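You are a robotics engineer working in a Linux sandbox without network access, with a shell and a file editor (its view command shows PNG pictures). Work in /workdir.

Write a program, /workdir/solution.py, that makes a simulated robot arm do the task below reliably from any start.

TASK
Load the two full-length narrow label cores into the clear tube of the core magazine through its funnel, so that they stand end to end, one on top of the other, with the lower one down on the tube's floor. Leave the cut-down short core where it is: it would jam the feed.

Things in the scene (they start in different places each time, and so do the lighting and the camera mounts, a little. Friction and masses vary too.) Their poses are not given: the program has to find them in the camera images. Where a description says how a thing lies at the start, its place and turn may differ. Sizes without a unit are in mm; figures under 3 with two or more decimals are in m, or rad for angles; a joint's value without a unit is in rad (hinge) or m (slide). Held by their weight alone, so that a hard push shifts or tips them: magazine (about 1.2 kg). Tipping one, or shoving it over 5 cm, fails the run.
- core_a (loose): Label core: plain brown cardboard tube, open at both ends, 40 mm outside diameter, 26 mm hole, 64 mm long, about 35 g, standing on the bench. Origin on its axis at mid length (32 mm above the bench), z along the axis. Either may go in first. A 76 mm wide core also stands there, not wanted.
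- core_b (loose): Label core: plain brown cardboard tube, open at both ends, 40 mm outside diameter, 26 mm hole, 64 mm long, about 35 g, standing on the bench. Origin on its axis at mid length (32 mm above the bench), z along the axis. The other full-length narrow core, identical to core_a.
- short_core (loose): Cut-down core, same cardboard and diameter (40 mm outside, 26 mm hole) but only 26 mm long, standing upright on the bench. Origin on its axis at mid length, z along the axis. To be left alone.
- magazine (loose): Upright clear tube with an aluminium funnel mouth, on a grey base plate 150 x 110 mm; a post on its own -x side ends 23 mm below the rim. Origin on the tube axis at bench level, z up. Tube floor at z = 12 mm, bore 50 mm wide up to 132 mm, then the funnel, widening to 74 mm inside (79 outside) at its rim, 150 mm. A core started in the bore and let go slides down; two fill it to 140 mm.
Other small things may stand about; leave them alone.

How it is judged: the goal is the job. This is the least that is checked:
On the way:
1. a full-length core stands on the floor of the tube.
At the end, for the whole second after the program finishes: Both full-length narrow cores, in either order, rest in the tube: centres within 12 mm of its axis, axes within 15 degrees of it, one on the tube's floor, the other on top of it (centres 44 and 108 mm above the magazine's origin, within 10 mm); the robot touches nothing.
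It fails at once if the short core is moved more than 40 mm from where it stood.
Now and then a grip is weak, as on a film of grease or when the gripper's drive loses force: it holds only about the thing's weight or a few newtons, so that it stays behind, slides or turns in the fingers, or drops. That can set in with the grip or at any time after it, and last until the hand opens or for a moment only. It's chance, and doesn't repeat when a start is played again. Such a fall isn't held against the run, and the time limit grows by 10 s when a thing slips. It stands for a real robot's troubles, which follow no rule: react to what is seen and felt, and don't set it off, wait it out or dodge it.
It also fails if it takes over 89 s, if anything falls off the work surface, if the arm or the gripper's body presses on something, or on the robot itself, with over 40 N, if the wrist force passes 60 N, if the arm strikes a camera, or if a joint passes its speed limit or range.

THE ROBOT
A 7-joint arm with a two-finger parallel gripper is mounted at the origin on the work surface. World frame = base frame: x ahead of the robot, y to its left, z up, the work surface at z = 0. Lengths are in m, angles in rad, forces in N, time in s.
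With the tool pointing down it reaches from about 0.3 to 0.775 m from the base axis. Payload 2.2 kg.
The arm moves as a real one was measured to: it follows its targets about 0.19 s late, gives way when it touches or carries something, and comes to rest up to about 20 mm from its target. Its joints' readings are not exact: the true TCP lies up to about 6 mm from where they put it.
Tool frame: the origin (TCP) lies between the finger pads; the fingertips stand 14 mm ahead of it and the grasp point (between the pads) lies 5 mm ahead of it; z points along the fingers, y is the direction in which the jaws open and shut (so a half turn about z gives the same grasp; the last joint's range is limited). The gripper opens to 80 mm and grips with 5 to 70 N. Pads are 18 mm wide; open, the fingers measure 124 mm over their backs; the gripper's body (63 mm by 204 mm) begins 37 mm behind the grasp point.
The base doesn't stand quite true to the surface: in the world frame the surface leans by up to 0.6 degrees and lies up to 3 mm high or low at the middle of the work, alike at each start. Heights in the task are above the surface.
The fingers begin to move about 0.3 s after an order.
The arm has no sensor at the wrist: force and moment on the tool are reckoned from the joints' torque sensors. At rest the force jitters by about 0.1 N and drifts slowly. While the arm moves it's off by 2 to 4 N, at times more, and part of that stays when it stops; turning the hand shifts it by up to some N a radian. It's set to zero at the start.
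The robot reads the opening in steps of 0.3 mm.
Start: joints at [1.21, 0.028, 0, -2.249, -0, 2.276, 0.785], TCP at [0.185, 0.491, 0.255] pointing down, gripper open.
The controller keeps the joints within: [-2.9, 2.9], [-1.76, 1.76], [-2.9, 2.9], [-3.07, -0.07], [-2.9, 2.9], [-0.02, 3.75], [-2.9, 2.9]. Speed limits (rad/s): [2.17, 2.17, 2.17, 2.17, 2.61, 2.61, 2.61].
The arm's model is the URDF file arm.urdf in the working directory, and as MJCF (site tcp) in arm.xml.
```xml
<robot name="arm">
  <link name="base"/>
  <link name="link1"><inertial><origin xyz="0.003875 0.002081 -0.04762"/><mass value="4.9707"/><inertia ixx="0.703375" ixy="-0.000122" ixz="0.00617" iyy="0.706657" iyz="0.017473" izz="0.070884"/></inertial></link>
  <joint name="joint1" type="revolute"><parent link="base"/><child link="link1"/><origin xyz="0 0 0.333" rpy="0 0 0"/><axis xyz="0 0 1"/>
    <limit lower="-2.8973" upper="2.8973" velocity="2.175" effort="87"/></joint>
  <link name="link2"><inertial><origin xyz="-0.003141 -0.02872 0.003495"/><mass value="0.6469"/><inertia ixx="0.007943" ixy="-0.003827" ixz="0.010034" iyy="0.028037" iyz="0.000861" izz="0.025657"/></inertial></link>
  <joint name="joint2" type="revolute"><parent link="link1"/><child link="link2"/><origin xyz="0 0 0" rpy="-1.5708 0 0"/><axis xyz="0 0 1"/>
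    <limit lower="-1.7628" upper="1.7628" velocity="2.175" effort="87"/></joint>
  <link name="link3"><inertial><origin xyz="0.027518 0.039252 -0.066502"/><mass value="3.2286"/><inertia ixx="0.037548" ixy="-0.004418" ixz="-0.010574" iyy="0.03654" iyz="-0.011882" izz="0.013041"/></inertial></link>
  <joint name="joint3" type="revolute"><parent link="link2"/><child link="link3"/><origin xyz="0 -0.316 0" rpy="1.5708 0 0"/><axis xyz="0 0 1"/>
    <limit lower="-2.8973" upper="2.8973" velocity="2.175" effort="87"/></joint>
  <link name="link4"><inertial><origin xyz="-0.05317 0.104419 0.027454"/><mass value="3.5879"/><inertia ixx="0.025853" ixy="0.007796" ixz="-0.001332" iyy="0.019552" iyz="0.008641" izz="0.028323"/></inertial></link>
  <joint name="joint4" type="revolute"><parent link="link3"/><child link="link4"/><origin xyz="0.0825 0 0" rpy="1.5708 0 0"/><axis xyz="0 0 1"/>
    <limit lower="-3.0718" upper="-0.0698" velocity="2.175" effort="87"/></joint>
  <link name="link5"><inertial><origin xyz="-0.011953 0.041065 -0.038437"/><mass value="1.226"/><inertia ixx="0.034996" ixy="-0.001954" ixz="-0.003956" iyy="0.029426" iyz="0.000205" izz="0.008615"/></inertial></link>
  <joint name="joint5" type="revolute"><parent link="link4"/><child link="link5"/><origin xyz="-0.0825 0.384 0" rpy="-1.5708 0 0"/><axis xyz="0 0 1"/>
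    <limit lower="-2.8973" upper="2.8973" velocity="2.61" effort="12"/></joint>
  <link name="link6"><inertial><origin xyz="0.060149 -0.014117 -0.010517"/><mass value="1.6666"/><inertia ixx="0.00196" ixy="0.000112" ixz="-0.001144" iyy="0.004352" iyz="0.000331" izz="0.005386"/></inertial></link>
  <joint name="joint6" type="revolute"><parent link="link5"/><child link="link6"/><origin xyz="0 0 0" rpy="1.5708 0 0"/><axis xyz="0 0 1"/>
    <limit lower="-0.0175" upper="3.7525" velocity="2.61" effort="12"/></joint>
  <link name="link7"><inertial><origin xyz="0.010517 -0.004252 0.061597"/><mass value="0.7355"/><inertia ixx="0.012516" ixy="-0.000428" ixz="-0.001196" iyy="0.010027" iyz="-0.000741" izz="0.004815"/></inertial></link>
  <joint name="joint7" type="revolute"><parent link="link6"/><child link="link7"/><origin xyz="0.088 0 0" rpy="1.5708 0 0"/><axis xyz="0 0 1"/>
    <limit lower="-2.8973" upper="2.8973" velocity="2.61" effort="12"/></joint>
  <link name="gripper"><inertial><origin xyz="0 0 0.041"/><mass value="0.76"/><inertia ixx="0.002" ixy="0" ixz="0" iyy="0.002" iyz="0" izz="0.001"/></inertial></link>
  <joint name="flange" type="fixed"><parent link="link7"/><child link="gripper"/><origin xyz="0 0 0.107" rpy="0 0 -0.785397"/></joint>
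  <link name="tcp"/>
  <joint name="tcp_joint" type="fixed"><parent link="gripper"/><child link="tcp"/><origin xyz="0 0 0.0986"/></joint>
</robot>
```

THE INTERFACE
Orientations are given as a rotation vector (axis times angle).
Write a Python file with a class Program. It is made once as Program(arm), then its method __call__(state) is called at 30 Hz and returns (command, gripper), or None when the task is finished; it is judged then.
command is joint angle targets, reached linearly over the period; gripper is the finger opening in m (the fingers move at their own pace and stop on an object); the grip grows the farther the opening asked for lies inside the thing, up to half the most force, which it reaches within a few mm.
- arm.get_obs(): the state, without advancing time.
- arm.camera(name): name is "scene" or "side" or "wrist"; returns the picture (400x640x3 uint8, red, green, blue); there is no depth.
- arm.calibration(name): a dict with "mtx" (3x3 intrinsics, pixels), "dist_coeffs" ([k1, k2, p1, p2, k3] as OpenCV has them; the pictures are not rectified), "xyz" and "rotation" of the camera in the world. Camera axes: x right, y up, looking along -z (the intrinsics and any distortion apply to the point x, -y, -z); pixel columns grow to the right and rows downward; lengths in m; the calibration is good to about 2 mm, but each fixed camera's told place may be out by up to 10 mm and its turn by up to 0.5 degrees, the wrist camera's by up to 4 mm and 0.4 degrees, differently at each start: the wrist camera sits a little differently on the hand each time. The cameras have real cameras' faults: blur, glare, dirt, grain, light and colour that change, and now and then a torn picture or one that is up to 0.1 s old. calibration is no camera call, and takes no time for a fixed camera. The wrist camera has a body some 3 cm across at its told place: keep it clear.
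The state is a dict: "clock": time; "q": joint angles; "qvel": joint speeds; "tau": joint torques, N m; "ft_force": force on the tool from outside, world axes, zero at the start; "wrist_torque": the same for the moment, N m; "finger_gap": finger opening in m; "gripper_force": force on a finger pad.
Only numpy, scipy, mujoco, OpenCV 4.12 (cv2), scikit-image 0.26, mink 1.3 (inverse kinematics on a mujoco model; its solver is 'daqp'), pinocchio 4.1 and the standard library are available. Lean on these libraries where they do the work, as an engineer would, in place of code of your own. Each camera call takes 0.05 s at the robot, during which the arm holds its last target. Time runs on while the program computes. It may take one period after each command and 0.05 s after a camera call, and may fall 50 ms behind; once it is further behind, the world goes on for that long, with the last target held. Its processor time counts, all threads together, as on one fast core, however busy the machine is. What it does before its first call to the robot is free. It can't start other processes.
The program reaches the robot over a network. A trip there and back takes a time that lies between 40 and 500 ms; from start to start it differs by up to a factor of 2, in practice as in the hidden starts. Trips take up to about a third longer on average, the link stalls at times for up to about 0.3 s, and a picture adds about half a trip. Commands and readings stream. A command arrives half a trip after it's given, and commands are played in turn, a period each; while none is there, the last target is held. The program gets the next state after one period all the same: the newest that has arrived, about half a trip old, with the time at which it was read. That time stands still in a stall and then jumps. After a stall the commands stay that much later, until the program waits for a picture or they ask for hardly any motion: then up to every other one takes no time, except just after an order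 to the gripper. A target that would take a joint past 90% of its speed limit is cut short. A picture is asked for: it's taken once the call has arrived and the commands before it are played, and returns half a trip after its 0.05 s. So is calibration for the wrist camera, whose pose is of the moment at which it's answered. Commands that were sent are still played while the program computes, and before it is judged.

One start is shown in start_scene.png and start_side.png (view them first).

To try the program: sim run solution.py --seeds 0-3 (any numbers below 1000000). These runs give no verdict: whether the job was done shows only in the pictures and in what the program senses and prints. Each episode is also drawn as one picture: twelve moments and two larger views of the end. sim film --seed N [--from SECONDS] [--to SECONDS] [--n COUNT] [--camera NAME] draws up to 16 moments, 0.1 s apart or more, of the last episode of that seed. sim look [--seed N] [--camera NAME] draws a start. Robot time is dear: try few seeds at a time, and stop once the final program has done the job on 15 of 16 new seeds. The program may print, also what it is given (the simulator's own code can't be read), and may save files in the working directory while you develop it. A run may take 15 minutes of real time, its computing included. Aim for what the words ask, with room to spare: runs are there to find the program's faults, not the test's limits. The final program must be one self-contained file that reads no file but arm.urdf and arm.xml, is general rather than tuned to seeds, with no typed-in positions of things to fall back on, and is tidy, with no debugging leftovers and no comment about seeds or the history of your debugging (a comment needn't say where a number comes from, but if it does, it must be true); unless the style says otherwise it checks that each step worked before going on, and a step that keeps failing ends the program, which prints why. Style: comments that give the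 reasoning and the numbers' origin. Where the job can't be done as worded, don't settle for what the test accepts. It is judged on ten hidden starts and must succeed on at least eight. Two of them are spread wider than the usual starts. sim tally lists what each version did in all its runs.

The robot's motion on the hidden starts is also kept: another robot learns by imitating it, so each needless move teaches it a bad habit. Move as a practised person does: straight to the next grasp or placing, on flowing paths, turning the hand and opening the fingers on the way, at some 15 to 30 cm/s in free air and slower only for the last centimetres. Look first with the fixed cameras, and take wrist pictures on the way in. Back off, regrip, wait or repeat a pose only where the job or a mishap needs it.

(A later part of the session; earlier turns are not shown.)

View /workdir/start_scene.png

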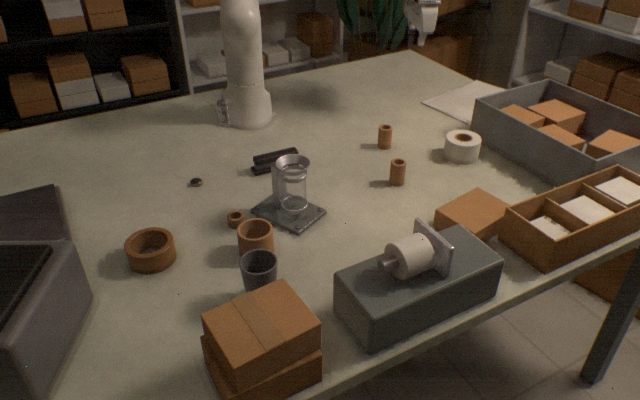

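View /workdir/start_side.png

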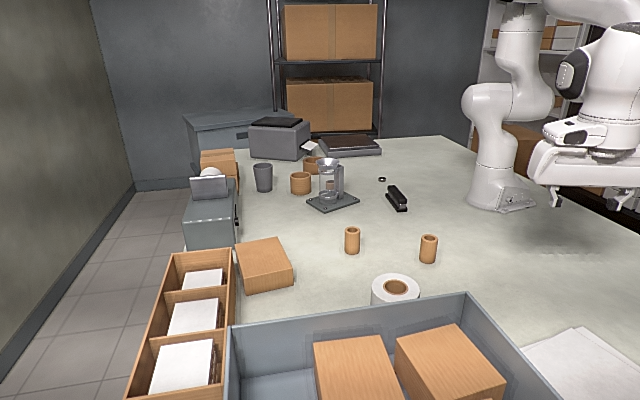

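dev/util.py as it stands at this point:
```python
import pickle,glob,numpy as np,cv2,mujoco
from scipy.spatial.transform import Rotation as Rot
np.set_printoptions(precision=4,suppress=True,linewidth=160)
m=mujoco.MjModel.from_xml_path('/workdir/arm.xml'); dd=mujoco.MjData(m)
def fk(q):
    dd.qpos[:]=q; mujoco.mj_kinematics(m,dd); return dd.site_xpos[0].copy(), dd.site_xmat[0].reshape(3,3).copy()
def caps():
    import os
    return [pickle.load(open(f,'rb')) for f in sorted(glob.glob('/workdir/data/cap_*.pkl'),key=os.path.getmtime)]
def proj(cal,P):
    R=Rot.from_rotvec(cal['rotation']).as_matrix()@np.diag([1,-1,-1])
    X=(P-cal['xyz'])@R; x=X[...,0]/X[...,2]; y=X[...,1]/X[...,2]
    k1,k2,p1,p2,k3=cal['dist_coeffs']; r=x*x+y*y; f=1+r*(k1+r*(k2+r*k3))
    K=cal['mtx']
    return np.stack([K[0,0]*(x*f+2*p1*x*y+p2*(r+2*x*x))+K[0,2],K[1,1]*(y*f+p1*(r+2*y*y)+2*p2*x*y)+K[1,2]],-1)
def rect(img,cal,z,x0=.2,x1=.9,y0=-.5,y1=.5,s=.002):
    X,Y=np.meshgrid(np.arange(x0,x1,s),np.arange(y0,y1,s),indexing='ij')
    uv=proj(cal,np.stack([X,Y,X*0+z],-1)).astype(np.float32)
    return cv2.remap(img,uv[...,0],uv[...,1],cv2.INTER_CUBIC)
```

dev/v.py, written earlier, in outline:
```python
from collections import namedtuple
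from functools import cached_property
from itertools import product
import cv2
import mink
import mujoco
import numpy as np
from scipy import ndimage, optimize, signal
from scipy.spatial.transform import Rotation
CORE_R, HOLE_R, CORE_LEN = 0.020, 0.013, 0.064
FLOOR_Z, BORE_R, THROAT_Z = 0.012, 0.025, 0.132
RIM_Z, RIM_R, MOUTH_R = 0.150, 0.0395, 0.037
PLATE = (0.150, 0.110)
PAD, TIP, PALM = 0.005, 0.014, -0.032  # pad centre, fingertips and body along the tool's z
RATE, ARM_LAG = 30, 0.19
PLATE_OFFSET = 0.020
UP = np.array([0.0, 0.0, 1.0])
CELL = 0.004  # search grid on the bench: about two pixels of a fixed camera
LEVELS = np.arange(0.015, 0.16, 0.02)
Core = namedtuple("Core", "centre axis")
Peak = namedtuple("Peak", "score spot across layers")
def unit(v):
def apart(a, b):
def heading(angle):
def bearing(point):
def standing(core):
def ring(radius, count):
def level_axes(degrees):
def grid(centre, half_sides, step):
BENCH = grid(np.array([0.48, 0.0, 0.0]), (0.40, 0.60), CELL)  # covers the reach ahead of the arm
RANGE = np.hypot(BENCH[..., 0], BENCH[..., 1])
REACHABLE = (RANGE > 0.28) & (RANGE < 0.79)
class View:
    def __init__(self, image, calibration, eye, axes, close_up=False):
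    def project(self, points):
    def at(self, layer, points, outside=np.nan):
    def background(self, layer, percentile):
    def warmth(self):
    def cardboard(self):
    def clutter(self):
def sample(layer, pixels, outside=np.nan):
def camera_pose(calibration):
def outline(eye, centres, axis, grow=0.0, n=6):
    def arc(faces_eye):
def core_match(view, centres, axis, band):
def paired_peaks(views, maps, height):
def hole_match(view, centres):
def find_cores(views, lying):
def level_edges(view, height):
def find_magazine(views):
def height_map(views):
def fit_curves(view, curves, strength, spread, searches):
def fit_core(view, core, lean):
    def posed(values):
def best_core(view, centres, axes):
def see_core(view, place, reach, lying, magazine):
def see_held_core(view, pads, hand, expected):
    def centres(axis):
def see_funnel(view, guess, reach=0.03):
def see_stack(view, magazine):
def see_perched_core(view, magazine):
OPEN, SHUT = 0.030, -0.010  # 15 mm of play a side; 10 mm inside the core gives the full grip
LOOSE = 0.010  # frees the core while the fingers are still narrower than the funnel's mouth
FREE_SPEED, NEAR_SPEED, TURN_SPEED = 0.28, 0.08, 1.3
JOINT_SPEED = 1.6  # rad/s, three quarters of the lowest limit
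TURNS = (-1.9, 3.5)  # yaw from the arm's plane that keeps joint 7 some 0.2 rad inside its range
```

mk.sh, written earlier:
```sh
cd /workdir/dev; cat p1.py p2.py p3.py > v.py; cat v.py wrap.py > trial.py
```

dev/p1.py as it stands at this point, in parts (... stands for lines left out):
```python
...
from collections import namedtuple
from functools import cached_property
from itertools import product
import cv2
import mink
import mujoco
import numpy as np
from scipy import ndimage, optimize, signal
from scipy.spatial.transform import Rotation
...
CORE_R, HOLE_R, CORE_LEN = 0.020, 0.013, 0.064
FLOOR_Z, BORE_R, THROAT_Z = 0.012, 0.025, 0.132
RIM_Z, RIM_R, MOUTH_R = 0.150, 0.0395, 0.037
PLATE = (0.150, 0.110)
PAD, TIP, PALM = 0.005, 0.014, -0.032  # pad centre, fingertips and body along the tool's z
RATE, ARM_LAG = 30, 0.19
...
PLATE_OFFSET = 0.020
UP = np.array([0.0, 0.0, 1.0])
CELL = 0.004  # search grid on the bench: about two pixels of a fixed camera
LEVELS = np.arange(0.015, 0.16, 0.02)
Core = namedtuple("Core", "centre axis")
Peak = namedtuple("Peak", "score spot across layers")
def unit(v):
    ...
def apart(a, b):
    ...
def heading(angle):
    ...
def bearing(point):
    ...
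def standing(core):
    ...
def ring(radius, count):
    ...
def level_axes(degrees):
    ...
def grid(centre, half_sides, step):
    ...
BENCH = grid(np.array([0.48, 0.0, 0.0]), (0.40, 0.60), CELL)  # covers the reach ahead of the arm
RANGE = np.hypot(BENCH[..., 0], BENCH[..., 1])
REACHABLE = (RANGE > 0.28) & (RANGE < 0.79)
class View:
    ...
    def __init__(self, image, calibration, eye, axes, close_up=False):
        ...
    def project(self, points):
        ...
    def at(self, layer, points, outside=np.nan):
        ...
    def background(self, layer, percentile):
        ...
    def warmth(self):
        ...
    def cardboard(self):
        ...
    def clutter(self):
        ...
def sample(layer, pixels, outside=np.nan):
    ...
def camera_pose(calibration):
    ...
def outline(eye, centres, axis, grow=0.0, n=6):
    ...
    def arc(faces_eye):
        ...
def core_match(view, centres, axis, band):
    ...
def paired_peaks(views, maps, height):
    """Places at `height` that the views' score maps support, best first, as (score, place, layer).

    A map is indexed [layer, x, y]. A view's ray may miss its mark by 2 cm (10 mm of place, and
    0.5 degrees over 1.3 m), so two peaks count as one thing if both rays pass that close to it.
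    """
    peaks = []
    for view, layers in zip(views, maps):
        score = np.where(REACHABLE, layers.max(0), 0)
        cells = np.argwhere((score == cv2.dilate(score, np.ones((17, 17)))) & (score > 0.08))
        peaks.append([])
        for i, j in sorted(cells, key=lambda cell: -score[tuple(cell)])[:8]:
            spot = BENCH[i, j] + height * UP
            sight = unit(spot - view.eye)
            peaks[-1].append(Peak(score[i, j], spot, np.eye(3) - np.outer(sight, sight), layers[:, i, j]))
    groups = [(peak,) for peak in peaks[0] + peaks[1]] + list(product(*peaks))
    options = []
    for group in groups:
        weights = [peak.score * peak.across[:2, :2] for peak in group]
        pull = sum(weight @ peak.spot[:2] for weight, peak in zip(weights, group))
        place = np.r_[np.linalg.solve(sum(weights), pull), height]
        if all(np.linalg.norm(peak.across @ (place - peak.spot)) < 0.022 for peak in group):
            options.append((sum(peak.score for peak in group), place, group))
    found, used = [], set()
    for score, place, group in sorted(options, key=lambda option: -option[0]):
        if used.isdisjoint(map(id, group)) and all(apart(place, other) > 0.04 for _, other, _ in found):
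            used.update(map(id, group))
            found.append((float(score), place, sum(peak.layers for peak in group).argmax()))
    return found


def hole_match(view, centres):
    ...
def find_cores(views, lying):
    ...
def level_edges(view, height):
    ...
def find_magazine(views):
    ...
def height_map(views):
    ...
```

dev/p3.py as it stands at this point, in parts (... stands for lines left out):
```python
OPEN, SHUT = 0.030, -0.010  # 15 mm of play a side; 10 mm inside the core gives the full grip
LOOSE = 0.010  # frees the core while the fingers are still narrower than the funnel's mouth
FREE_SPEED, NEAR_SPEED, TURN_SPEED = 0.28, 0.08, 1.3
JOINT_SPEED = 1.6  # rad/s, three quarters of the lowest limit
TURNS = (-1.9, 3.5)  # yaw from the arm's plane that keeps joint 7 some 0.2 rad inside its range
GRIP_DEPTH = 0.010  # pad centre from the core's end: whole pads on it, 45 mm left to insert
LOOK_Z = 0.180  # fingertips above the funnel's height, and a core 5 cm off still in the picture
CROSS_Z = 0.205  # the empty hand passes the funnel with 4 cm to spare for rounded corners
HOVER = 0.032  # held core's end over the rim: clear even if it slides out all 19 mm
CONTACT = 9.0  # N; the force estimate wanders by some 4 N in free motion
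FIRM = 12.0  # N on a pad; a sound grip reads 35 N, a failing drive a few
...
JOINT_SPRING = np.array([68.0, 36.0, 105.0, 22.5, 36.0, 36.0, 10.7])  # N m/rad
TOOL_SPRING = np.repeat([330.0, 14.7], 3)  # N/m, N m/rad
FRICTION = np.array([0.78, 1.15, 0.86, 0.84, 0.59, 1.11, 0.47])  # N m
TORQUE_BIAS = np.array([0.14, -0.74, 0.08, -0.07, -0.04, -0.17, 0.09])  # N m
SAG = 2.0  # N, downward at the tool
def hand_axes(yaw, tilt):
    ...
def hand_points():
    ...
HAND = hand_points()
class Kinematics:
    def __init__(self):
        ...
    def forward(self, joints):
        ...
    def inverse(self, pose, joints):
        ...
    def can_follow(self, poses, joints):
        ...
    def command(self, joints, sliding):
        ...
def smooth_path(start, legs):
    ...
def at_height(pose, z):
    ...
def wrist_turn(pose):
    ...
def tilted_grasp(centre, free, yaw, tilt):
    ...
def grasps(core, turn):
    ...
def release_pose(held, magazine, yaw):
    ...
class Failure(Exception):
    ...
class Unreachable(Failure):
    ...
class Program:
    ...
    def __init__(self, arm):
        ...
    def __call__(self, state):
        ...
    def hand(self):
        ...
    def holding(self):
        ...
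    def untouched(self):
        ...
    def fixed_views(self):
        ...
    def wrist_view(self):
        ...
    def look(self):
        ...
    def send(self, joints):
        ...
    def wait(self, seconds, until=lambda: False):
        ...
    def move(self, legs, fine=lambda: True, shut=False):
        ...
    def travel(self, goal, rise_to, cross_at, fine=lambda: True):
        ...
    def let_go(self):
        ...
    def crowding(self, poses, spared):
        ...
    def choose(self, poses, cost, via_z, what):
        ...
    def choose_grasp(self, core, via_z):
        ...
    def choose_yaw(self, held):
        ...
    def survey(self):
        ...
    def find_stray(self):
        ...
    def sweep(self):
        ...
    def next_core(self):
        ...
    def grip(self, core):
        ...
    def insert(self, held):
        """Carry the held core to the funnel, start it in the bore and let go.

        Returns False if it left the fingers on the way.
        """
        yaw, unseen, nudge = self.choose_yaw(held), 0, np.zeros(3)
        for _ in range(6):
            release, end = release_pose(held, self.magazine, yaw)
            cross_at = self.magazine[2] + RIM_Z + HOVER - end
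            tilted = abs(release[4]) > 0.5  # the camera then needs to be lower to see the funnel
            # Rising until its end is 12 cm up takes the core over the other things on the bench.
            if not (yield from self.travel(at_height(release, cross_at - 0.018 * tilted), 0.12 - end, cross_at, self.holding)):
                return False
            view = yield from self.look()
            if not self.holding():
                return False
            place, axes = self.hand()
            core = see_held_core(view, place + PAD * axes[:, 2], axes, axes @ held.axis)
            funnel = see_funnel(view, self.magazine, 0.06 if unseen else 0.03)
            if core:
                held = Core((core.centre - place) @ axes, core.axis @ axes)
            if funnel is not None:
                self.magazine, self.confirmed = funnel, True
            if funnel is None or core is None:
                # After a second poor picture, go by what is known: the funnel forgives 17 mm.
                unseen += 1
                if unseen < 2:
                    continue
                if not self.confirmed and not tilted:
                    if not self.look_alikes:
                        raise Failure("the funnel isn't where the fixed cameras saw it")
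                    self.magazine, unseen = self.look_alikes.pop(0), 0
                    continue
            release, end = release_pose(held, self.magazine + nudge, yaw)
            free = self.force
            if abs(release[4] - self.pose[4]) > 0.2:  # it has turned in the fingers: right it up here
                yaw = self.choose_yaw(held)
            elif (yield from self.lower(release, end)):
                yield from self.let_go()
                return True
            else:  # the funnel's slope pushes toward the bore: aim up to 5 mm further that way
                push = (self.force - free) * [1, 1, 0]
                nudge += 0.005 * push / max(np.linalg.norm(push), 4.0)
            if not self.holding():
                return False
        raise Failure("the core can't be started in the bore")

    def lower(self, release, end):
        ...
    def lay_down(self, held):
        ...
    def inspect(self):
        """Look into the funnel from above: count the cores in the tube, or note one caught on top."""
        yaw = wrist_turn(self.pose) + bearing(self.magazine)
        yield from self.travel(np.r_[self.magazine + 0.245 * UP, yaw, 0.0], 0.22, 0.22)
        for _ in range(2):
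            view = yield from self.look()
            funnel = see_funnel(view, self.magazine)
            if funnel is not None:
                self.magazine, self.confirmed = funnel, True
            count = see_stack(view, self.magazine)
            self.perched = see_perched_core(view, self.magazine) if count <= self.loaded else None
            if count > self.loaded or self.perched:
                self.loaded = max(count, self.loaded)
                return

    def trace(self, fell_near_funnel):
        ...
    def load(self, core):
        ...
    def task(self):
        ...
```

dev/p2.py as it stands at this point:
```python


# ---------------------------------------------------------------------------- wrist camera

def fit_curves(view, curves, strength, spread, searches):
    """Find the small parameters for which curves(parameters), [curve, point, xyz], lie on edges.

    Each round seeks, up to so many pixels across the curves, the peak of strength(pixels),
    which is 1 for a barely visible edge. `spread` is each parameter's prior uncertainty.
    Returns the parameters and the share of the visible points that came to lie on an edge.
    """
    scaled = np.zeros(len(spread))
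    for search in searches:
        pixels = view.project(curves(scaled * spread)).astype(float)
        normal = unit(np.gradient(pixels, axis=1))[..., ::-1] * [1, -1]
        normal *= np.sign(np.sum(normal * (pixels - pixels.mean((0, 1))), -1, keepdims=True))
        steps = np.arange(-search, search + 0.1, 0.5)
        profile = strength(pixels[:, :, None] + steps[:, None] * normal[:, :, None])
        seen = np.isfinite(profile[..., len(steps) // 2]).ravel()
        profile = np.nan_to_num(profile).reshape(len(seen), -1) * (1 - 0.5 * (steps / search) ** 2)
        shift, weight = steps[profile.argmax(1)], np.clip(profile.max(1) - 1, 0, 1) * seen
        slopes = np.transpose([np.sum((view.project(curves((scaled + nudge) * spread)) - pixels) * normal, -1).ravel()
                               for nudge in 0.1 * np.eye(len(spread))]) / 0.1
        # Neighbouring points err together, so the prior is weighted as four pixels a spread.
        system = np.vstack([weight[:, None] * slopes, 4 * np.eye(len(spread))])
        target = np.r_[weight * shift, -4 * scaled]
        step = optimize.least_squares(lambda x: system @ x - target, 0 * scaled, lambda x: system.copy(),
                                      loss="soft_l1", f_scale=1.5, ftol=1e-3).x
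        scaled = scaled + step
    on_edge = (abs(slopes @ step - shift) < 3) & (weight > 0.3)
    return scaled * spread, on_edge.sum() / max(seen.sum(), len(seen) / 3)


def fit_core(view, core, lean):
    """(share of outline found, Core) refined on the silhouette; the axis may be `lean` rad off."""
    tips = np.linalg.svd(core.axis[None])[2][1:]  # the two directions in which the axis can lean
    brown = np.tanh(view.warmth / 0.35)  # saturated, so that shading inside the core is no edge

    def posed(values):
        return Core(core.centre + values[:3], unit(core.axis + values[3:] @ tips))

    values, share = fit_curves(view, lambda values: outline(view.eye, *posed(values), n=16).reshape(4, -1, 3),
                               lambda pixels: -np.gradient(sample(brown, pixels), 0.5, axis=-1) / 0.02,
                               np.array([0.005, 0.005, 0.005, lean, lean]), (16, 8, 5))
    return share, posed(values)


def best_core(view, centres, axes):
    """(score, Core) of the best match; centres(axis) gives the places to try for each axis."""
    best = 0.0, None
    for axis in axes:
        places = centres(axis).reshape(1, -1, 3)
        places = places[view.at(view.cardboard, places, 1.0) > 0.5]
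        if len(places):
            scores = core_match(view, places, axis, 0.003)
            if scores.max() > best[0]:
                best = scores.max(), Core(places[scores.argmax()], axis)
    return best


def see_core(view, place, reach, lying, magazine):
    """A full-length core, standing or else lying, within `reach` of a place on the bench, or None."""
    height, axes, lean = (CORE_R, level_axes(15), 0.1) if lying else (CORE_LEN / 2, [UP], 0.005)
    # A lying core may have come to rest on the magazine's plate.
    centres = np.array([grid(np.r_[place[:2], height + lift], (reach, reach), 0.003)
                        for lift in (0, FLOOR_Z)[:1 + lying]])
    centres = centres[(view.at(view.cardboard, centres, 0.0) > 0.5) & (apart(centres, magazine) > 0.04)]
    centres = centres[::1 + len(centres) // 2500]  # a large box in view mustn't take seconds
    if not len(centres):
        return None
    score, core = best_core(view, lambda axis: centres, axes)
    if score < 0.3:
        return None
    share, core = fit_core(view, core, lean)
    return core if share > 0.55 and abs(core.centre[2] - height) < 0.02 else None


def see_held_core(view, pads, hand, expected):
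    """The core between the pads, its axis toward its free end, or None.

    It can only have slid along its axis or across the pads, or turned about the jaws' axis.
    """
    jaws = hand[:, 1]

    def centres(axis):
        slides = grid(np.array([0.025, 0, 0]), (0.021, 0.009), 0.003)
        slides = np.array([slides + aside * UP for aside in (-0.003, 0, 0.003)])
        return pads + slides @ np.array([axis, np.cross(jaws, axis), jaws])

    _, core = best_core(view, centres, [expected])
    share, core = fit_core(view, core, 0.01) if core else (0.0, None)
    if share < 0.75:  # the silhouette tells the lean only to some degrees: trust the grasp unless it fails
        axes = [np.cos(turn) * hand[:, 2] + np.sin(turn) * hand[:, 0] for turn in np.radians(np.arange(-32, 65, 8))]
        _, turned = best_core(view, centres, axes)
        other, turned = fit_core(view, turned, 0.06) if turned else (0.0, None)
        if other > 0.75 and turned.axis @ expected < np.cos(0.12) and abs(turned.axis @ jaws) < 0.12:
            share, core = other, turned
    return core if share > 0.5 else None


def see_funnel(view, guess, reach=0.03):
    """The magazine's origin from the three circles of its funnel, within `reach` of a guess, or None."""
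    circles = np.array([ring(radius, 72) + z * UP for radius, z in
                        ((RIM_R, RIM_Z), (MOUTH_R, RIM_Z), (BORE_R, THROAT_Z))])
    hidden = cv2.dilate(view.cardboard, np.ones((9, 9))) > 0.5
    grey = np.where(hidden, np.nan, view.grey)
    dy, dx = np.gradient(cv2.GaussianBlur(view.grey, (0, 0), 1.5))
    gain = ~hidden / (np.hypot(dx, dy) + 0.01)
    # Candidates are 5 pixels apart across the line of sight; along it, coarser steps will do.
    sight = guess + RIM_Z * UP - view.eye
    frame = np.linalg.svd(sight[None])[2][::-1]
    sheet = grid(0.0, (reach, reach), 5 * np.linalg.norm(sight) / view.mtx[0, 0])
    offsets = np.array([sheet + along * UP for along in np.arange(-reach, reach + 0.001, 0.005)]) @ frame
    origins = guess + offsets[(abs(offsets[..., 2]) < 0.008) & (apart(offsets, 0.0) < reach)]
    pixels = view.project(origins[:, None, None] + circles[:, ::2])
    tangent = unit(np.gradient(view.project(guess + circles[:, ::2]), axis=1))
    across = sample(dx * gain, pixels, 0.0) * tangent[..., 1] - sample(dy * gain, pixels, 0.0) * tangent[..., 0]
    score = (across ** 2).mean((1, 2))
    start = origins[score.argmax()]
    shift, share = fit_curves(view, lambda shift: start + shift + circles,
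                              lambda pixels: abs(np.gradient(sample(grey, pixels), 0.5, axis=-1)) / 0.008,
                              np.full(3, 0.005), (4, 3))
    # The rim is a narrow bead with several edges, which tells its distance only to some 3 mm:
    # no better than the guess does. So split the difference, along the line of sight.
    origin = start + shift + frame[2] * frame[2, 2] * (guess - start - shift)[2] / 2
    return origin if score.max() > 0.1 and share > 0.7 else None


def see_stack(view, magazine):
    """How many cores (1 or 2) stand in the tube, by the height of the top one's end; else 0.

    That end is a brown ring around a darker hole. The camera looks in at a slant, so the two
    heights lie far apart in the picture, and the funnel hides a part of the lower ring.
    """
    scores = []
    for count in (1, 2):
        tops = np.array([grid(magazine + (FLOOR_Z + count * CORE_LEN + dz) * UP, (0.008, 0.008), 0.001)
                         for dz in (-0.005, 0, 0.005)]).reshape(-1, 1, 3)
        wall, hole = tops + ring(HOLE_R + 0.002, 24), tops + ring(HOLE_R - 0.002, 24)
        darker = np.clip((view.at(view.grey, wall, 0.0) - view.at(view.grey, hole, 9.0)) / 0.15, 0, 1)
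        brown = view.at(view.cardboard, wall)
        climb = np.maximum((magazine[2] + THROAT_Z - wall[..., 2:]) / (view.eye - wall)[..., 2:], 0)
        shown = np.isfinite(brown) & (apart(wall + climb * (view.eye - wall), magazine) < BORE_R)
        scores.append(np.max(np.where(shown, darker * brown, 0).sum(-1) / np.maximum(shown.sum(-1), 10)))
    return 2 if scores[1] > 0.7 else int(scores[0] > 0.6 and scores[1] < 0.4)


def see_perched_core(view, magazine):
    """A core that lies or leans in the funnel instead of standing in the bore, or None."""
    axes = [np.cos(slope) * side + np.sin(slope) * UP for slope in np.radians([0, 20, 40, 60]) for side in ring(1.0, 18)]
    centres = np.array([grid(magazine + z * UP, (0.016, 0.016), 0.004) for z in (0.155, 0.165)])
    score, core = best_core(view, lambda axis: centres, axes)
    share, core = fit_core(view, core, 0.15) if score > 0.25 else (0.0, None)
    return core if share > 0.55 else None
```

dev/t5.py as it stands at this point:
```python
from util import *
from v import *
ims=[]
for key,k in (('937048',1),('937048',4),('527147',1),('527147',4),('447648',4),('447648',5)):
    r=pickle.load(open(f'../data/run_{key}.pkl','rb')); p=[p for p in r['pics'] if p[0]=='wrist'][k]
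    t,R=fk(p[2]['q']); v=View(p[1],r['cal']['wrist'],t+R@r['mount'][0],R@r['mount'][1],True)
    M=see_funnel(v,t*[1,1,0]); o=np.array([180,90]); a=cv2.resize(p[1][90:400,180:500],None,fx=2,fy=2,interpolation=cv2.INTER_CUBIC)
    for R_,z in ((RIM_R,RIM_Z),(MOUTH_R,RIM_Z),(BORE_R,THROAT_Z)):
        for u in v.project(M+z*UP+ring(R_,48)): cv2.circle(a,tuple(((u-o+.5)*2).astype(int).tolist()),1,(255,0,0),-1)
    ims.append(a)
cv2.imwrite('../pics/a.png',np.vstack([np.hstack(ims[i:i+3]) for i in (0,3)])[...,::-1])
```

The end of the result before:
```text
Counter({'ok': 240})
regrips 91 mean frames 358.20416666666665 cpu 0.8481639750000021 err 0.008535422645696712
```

```bash
cd /workdir/dev; sh mk.sh "apart(s.pose[:3], s.magazine) < 0.10"; cp drop.py drop_near.py; sh mk.sh "apart(s.pose[:3], s.magazine) < 0.06"; cp drop.py drop_over.py;  sh mk.sh "s.loaded == 1 and s.pose[2] > .19"; cd ..; (sim run dev/drop_near.py --seeds 17; sim run dev/drop.py --seeds 22;  sim run dev/drop_over.py --seeds 23-24) | cut -c1-170
```

```text
seed 17: ran (45.15 s, 1.1 s of it while the program computed)
  peaks (forces smoothed over 0.04 s; joint_speed as a share of its limit): {'wrist_N': 2.09, 'joint_speed': 0.63}
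  printed:
    find_magazine [(1.54, [0.433, 0.083, 0.075]), (0.64, [0.784, 0.096, 0.075]), (0.6, [0.28, 0.6, 0.075])]
    find_cores [(1.42, [0.562, 0.328, 0.032]), (1.34, [0.509, -0.238, 0.032]), (0.27, [0.464, -0.429, 0.032])]
    t=0.0 choose [0.562 0.328 0.059 2.428 0.   ]
       best 0.79   fit_core 1.00 [0.564 0.33  0.032] [-0.  0.  1.]
    t=3.6 choose [0.564 0.33  0.059 2.429 0.   ]
    t=5.5 choose [0.433 0.082 0.174 2.088 0.003]
    INJECT 6.8083 [4.780e-01 1.680e-01 2.400e-01 2.207e+00 2.000e-03]
    The core slipped from the fingers; looking for it.
       rim share 0.94   see_funnel [ 0.4317  0.0835 -0.0021]
       see_stack 0
       best 0.00   rim share 0.99   see_funnel [ 0.4302  0.0841 -0.0007]
       see_stack 0
       best 0.00find_cores [(1.71, [0.506, -0.239, 0.02]), (1.43, [0.51, -0.237, 0.032]), (0.97, [0.565, 0.215, 0.02])]
    t=10.0 choose [0.565 0.215 0.027 3.84  0.   ]
       best 0.65   fit_core 0.80 [0.563 0.21  0.021] [ 0.76  0.65 -0.03]
    t=13.5 choose [0.563 0.21  0.028 3.855 0.   ]
    t=16.0 choose [0.62  0.03  0.023 2.667 0.8  ]
    t=16.0 choose [0.602 0.039 0.029 2.663 0.   ]
    t=20.0 choose [0.622 0.028 0.025 2.667 0.8  ]
       best 1.00   fit_core 1.00 [0.598 0.032 0.018] [-0.89  0.46  0.01]
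    t=21.6 choose [0.618 0.022 0.025 2.669 0.812]
    t=24.9 choose [ 0.424  0.089  0.176  2.426 -0.769]
       best 0.30   fit_core 0.97 [0.421 0.091 0.198] [ 0.02  0.02 -1.  ]
       rim share 0.81   see_funnel [0.4265 0.0855 0.0018]
    t=30.2 lowered True [-2.7 -0.6  3.4]
       see_stack 0
       rim share 1.00   see_funnel [ 4.287e-01  8.400e-02 -4.000e-04]
       see_stack 1
    t=33.4 choose [ 0.509 -0.238  0.059  1.791  0.   ]
       best 0.90   fit_core 1.00 [ 0.506 -0.238  0.032] [0. 0. 1.]
    t=35.8 choose [ 0.506 -0.238  0.059  1.789  0.   ]
    t=37.6 choose [0.428 0.084 0.174 2.422 0.004]
       best 0.47   fit_core 0.89 [0.422 0.086 0.221] [-0. -0. -1.]
       rim share 0.99   see_funnel [ 4.294e-01  8.330e-02 -3.000e-04]
    t=41.8 lowered True [-2.4  0.4  5.4]
       rim share 1.00   see_funnel [4.298e-01 8.250e-02 1.000e-04]
       see_stack 2
    key 595948
seed 17 drawn, picture: /workdir/pics/film_52_17.png
1 run
seed 22: ran (41.88 s, 1.08 s of it while the program computed)
  peaks (forces smoothed over 0.04 s; joint_speed as a share of its limit): {'wrist_N': 2.22, 'joint_speed': 0.53}
  printed:
    find_magazine [(1.94, [0.542, -0.016, 0.075]), (0.99, [0.55, -0.095, 0.075]), (0.95, [0.595, 0.504, 0.075])]
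    find_cores [(1.28, [0.601, 0.315, 0.032]), (0.95, [0.5, 0.356, 0.032]), (0.28, [0.488, -0.45, 0.032])]
    t=0.0 choose [0.5   0.356 0.059 0.619 0.   ]
       best 0.84   fit_core 1.00 [0.504 0.355 0.029] [-0.    0.01  1.  ]
    t=3.6 choose [0.504 0.355 0.056 0.614 0.   ]
    t=5.8 choose [ 0.541 -0.016  0.174 -0.03   0.001]
       best 0.57   fit_core 1.00 [ 0.539 -0.019  0.215] [-0.01 -0.01 -1.  ]
       rim share 0.99   see_funnel [ 0.5438 -0.0183 -0.003 ]
    t=10.2 lowered True [-1.5 -0.8 13. ]
       see_stack 1
    t=11.2 choose [0.601 0.315 0.059 0.487 0.   ]
       best 0.51   fit_core 1.00 [0.607 0.311 0.03 ] [-0.    0.01  1.  ]
    t=13.8 choose [0.607 0.311 0.057 0.477 0.   ]
    t=15.8 choose [ 0.542 -0.018  0.171 -0.03  -0.001]
    INJECT 16.6917 [ 0.597  0.263  0.191  0.404 -0.   ]
    The core slipped from the fingers; looking for it.
    find_cores [(0.97, [0.575, 0.13, 0.02]), (0.61, [0.668, -0.192, 0.02]), (0.57, [0.497, -0.474, 0.02])]
    t=18.2 choose [0.575 0.13  0.027 1.396 0.   ]
       best 1.00   fit_core 1.00 [0.579 0.126 0.016] [ 0.27  0.96 -0.01]
    t=21.3 choose [0.579 0.126 0.027 1.292 0.   ]
    t=23.9 choose [0.337 0.265 0.023 2.419 0.8  ]
    t=23.9 choose [0.322 0.278 0.035 2.423 0.   ]
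    t=28.1 choose [0.339 0.263 0.025 2.419 0.8  ]
       best 0.93   fit_core 1.00 [0.317 0.277 0.013] [-0.74  0.67  0.02]
    t=29.7 choose [0.334 0.262 0.025 2.405 0.821]
    t=32.9 choose [ 0.542 -0.005  0.173  1.707 -0.766]
       best 0.27   fit_core 0.90 [ 0.544 -0.011  0.184] [ 0.01  0.02 -1.  ]
       rim share 0.84   see_funnel [ 0.548  -0.022   0.0025]
    t=37.6 lowered True [-2.8  0.7 10.3]
       rim share 0.96   see_funnel [ 0.5438 -0.0201  0.0011]
       see_stack 2
    key 123531
seed 22 drawn, picture: /workdir/pics/film_53_22.png
1 run
seed 23: ran (31.65 s, 1.15 s of it while the program computed)
  peaks (forces smoothed over 0.04 s; joint_speed as a share of its limit): {'wrist_N': 26.96, 'joint_speed': 0.42}
  printed:
    find_magazine [(1.54, [0.692, 0.026, 0.075]), (0.62, [0.268, -0.568, 0.075]), (0.58, [0.692, 0.232, 0.075])]
    find_cores [(1.5, [0.488, 0.316, 0.032]), (1.47, [0.512, 0.221, 0.032]), (0.29, [0.542, -0.443, 0.032])]
    t=0.0 choose [0.488 0.316 0.059 1.875 0.   ]
       best 1.00   fit_core 1.00 [0.489 0.315 0.031] [-0.  0.  1.]
    t=3.3 choose [0.489 0.315 0.058 1.872 0.   ]
    t=5.1 choose [ 6.920e-01  2.500e-02  1.740e-01  1.937e+00 -1.000e-03]
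    INJECT 6.85 [ 6.590e-01  7.200e-02  2.480e-01  1.927e+00 -1.000e-03]
    The core slipped from the fingers; looking for it.
       rim share 0.94   see_funnel [0.6863 0.0216 0.0026]
       see_stack 0
       best 0.93   fit_core 0.42 [0.699 0.011 0.167] [-0.23  0.45  0.86]
       rim share 1.00   see_funnel [0.6872 0.0207 0.0025]
       see_stack 0
       best 0.89   fit_core 0.12 [0.703 0.003 0.158] [-0.31  0.49  0.82]
    find_cores [(1.64, [0.508, 0.219, 0.02]), (1.3, [0.512, 0.221, 0.032]), (0.47, [0.583, -0.236, 0.02])]
    t=10.0 choose [0.237 0.404 0.025 2.793 0.8  ]
    t=14.9 choose [0.512 0.221 0.059 2.112 0.   ]
       best 1.00   fit_core 1.00 [0.511 0.22  0.032] [-0.  0.  1.]
    t=17.3 choose [0.511 0.22  0.059 2.112 0.   ]
    t=19.3 choose [6.880e-01 2.000e-02 1.770e-01 2.335e+00 1.000e-03]
       best 0.50   fit_core 0.54 [0.679 0.022 0.199] [ 0.01  0.03 -1.  ]
       best 0.53   fit_core 0.54 [0.68  0.022 0.198] [ 0.02  0.04 -1.  ]
       rim share 0.88   see_funnel [0.6856 0.0232 0.0025]
    t=22.9 lowered False [-2.1  1.  64.3]
       best 0.54   fit_core 0.62 [0.686 0.025 0.217] [ 0.02  0.01 -1.  ]
       best 0.57   fit_core 0.66 [0.687 0.023 0.212] [ 0.07 -0.08 -0.99]
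       rim share 0.94   see_funnel [0.6856 0.0214 0.0028]
    t=25.1 lowered False [-0.9  1.6 63.1]
       best 0.51   fit_core 1.00 [0.686 0.022 0.242] [ 0.01  0.01 -1.  ]
       rim share 0.99   see_funnel [0.6905 0.0172 0.0024]
    t=28.0 lowered True [ 1.6 -0.1  5.7]
       see_stack 2
       rim share 0.95   see_funnel [0.6888 0.0172 0.0051]
       see_stack 2
    key 407108
seed 24: ran (24.84 s, 0.55 s of it while the program computed)
  peaks (forces smoothed over 0.04 s; joint_speed as a share of its limit): {'wrist_N': 1.93, 'joint_speed': 0.44}
  printed:
    find_magazine [(1.66, [0.538, -0.087, 0.075]), (1.21, [0.55, -0.135, 0.075]), (0.67, [0.524, 0.484, 0.075])]
    find_cores [(1.71, [0.386, -0.341, 0.032]), (1.61, [0.593, -0.373, 0.032]), (0.38, [0.43, -0.416, 0.032])]
    t=0.0 choose [ 0.386 -0.341  0.059 -0.722  0.   ]
       best 1.00   fit_core 1.00 [ 0.385 -0.343  0.031] [0. 0. 1.]
    t=5.5 choose [ 0.385 -0.343  0.058 -0.729  0.   ]
    t=7.4 choose [ 0.538 -0.087  0.174 -0.161 -0.003]
    INJECT 8.9833 [ 0.511 -0.132  0.249 -0.259 -0.002]
    The core slipped from the fingers; looking for it.
       rim share 1.00   see_funnel [ 0.5661 -0.0952 -0.0018]
       see_stack 0
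       best 0.04   rim share 1.00   see_funnel [ 0.5656 -0.0952 -0.0024]
       see_stack 1
    t=12.8 choose [ 0.593 -0.373  0.059 -0.162  0.   ]
       best 1.00   fit_core 1.00 [ 0.594 -0.377  0.032] [0.   0.01 1.  ]
    t=15.2 choose [ 0.594 -0.376  0.059 -0.165  0.   ]
    t=17.1 choose [ 0.564 -0.095  0.172  0.234 -0.004]
       best 0.44   fit_core 1.00 [ 0.564 -0.089  0.212] [-0.01 -0.   -1.  ]
       rim share 0.99   see_funnel [ 0.564  -0.0947 -0.002 ]
    t=21.4 lowered True [-1.   0.8  1.7]
       rim share 0.98   see_funnel [ 0.563  -0.0954 -0.005 ]
       see_stack 2
    key 469634
seed 23 drawn, picture: /workdir/pics/film_55_23.png
seed 24 drawn, picture: /workdir/pics/film_55_24.png
2 run
```

```bash
cd /workdir/dev; python - <<'E'
from util import *
from v import *
r=pickle.load(open('../data/run_407108.pkl','rb')); P=[p for p in r['pics']]
print([p[0] for p in P])
ims=[P[3][1],P[4][1],cv2.resize(P[6][1][110:230,170:362],(640,400),interpolation=cv2.INTER_CUBIC)]
r=pickle.load(open('../data/run_469634.pkl','rb'))
V=[View(p[1],r['cal'][p[0]],*camera_pose(r['cal'][p[0]])) for p in r['pics'][:2]]
for v,p in zip(V,r['pics']):
    a=p[1].copy(); c=v.project(np.array([.55,-.09,.07])).astype(int); o=c-[96,60]; a=cv2.resize(a[o[1]:o[1]+120,o[0]:o[0]+192],(640,400),interpolation=cv2.INTER_CUBIC)
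    for M,cl in (([.538,-.087,0],(255,0,0)),([.565,-.095,0],(0,255,0))):
        for u in v.project(M+RIM_Z*UP+ring(RIM_R,24)): cv2.circle(a,tuple(((u-o+.5)*10/3).astype(int).tolist()),1,cl,-1)
    ims.append(a)
ims.append(r['pics'][3][1])
import v as vv
pp=vv.paired_peaks
def f(views,maps,h):
    for m_ in maps:
        s=m_[0]; c=np.argwhere((s==cv2.dilate(s,np.ones((7,7))))&(s>.45)); print([(round(float(s[i,j]),2),BENCH[i,j,:2].round(3).tolist()) for i,j in c])
    return pp(views,maps,h)
vv.paired_peaks=f; find_magazine(V)
cv2.imwrite('../pics/a.png',np.vstack([np.hstack(ims[:3]),np.hstack(ims[3:])])[...,::-1])
E
```

View /workdir/pics/a.png

```text
['scene', 'side', 'wrist', 'wrist', 'wrist', 'scene', 'side', 'wrist', 'wrist', 'wrist', 'wrist', 'wrist', 'wrist', 'wrist', 'wrist']
[(0.47, [0.128, 0.044]), (0.49, [0.304, 0.0]), (0.62, [0.488, -0.084]), (0.55, [0.52, -0.6]), (0.67, [0.524, 0.484]), (0.54, [0.528, -0.136]), (0.97, [0.568, -0.1]), (0.51, [0.58, -0.456]), (0.46, [0.608, -0.188]), (0.59, [0.62, 0.496]), (0.52, [0.644, -0.464]), (0.68, [0.652, 0.5]), (0.51, [0.652, 0.572]), (0.5, [0.692, -0.188]), (0.6, [0.696, 0.5]), (0.54, [0.724, 0.496]), (0.45, [0.736, -0.276]), (0.52, [0.76, 0.084]), (0.45, [0.784, 0.112]), (0.52, [0.82, 0.56]), (0.65, [0.82, 0.6]), (0.51, [0.828, 0.032]), (0.46, [0.86, 0.112]), (0.51, [0.868, 0.016]), (0.67, [0.88, -0.028]), (0.63, [0.88, 0.06])]
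[(0.47, [0.272, -0.568]), (0.53, [0.28, -0.54]), (0.5, [0.488, -0.476]), (0.63, [0.512, -0.128]), (0.69, [0.524, -0.08]), (0.47, [0.56, -0.32]), (0.67, [0.564, -0.092]), (0.47, [0.772, 0.512]), (0.45, [0.864, 0.452]), (0.51, [0.864, 0.472]), (0.52, [0.864, 0.548]), (0.48, [0.88, 0.0])]
```

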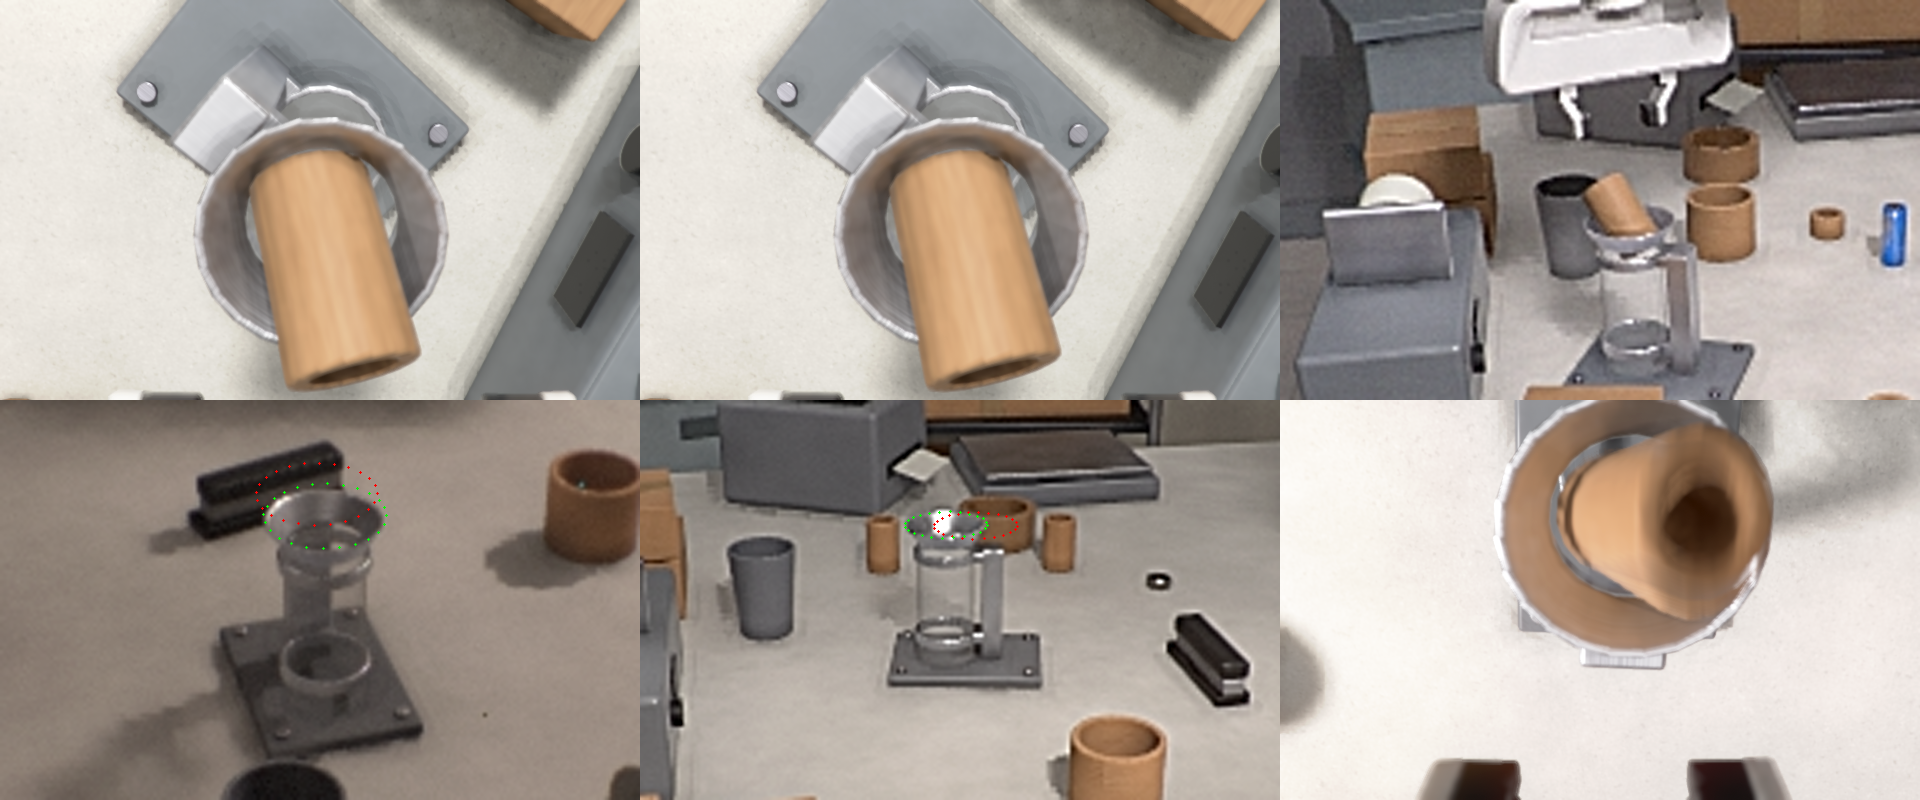

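```bash
cd /workdir/dev; python - <<'E'
def rep(a,b):
    global s
    assert a in s,a
    s=s.replace(a,b)
s=open('p1.py').read()
rep("""        if all(np.linalg.norm(peak.across @ (place - peak.spot)) < 0.022 for peak in group):
            options.append((sum(peak.score for peak in group), place, group))""","""        miss = max(np.linalg.norm(peak.across @ (place - peak.spot)) for peak in group) / 0.022
        if miss < 1:
            options.append((sum(peak.score for peak in group) * (1 - 0.2 * miss ** 2), place, group))""")
open('p1.py','w').write(s)
s=open('p3.py').read()
rep("0.06 if unseen else 0.03)","0.06 if unseen else 0.025 if self.confirmed else 0.04)")
rep("funnel = see_funnel(view, self.magazine)\n","funnel = see_funnel(view, self.magazine, 0.04)\n")
open('p3.py','w').write(s)
s=open('p2.py').read()
rep("reach=0.03","reach")
open('p2.py','w').write(s)
E
sh mk.sh; cat > t11.py <<'E'
from util import *
import v as vv; from v import *
ims=[]
for key,k,M in (('407108',3,[.6865,.021,.002]),('407108',4,[.6872,.0207,.0025]),('469634',3,[.566,-.095,-.002])):
    r=pickle.load(open(f'../data/run_{key}.pkl','rb')); p=r['pics'][k]; t,R=fk(p[2]['q']); v=View(p[1],r['cal']['wrist'],t+R@r['mount'][0],R@r['mount'][1],True); a=p[1].copy()
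    f=vv.fit_core
    def g(view,core,lean):
        o=f(view,core,lean); print(core,o)
        for c,cl in ((core,(255,0,0)),(o[1],(0,255,0))):
            for u in v.project(outline(v.eye,*c,n=16)): cv2.circle(a,tuple(u.astype(int).tolist()),2,cl,-1)
        return o
    vv.fit_core=g; print(see_perched_core(v,np.array(M))); vv.fit_core=f
    ims.append(np.vstack([a,np.repeat((v.cardboard*255).astype(np.uint8)[...,None],3,2)]))
cv2.imwrite('../pics/a.png',np.hstack(ims)[...,::-1])
E
python t11.py
```

View /workdir/pics/a.png

```text
Core(centre=array([0.6985, 0.009 , 0.167 ]), axis=array([-0.25 ,  0.433,  0.866])) (np.float64(0.421875), Core(centre=array([0.6999, 0.0103, 0.1668]), axis=array([-0.2284,  0.45  ,  0.8633])))
None
Core(centre=array([0.6992, 0.0087, 0.1675]), axis=array([-0.25 ,  0.433,  0.866])) (np.float64(0.421875), Core(centre=array([0.6994, 0.0104, 0.1674]), axis=array([-0.2319,  0.447 ,  0.8639])))
None
Core(centre=array([ 0.554, -0.095,  0.153]), axis=array([0.5  , 0.   , 0.866])) (np.float64(0.078125), Core(centre=array([ 0.5584, -0.0958,  0.1526]), axis=array([ 0.5487, -0.0223,  0.8357])))
None
```

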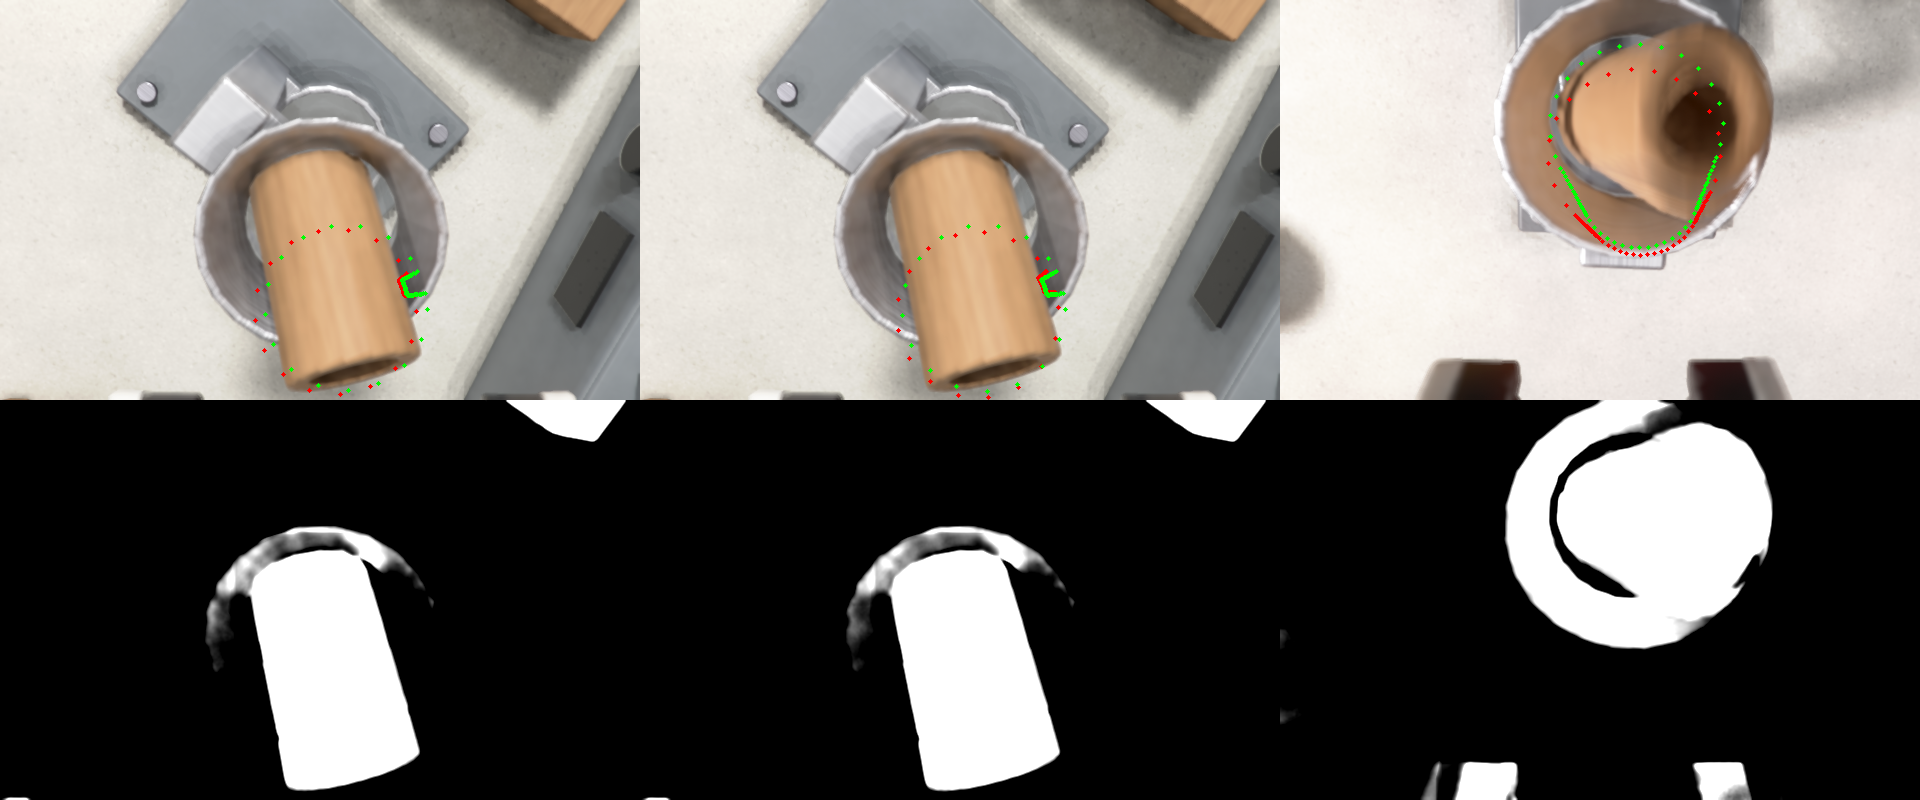

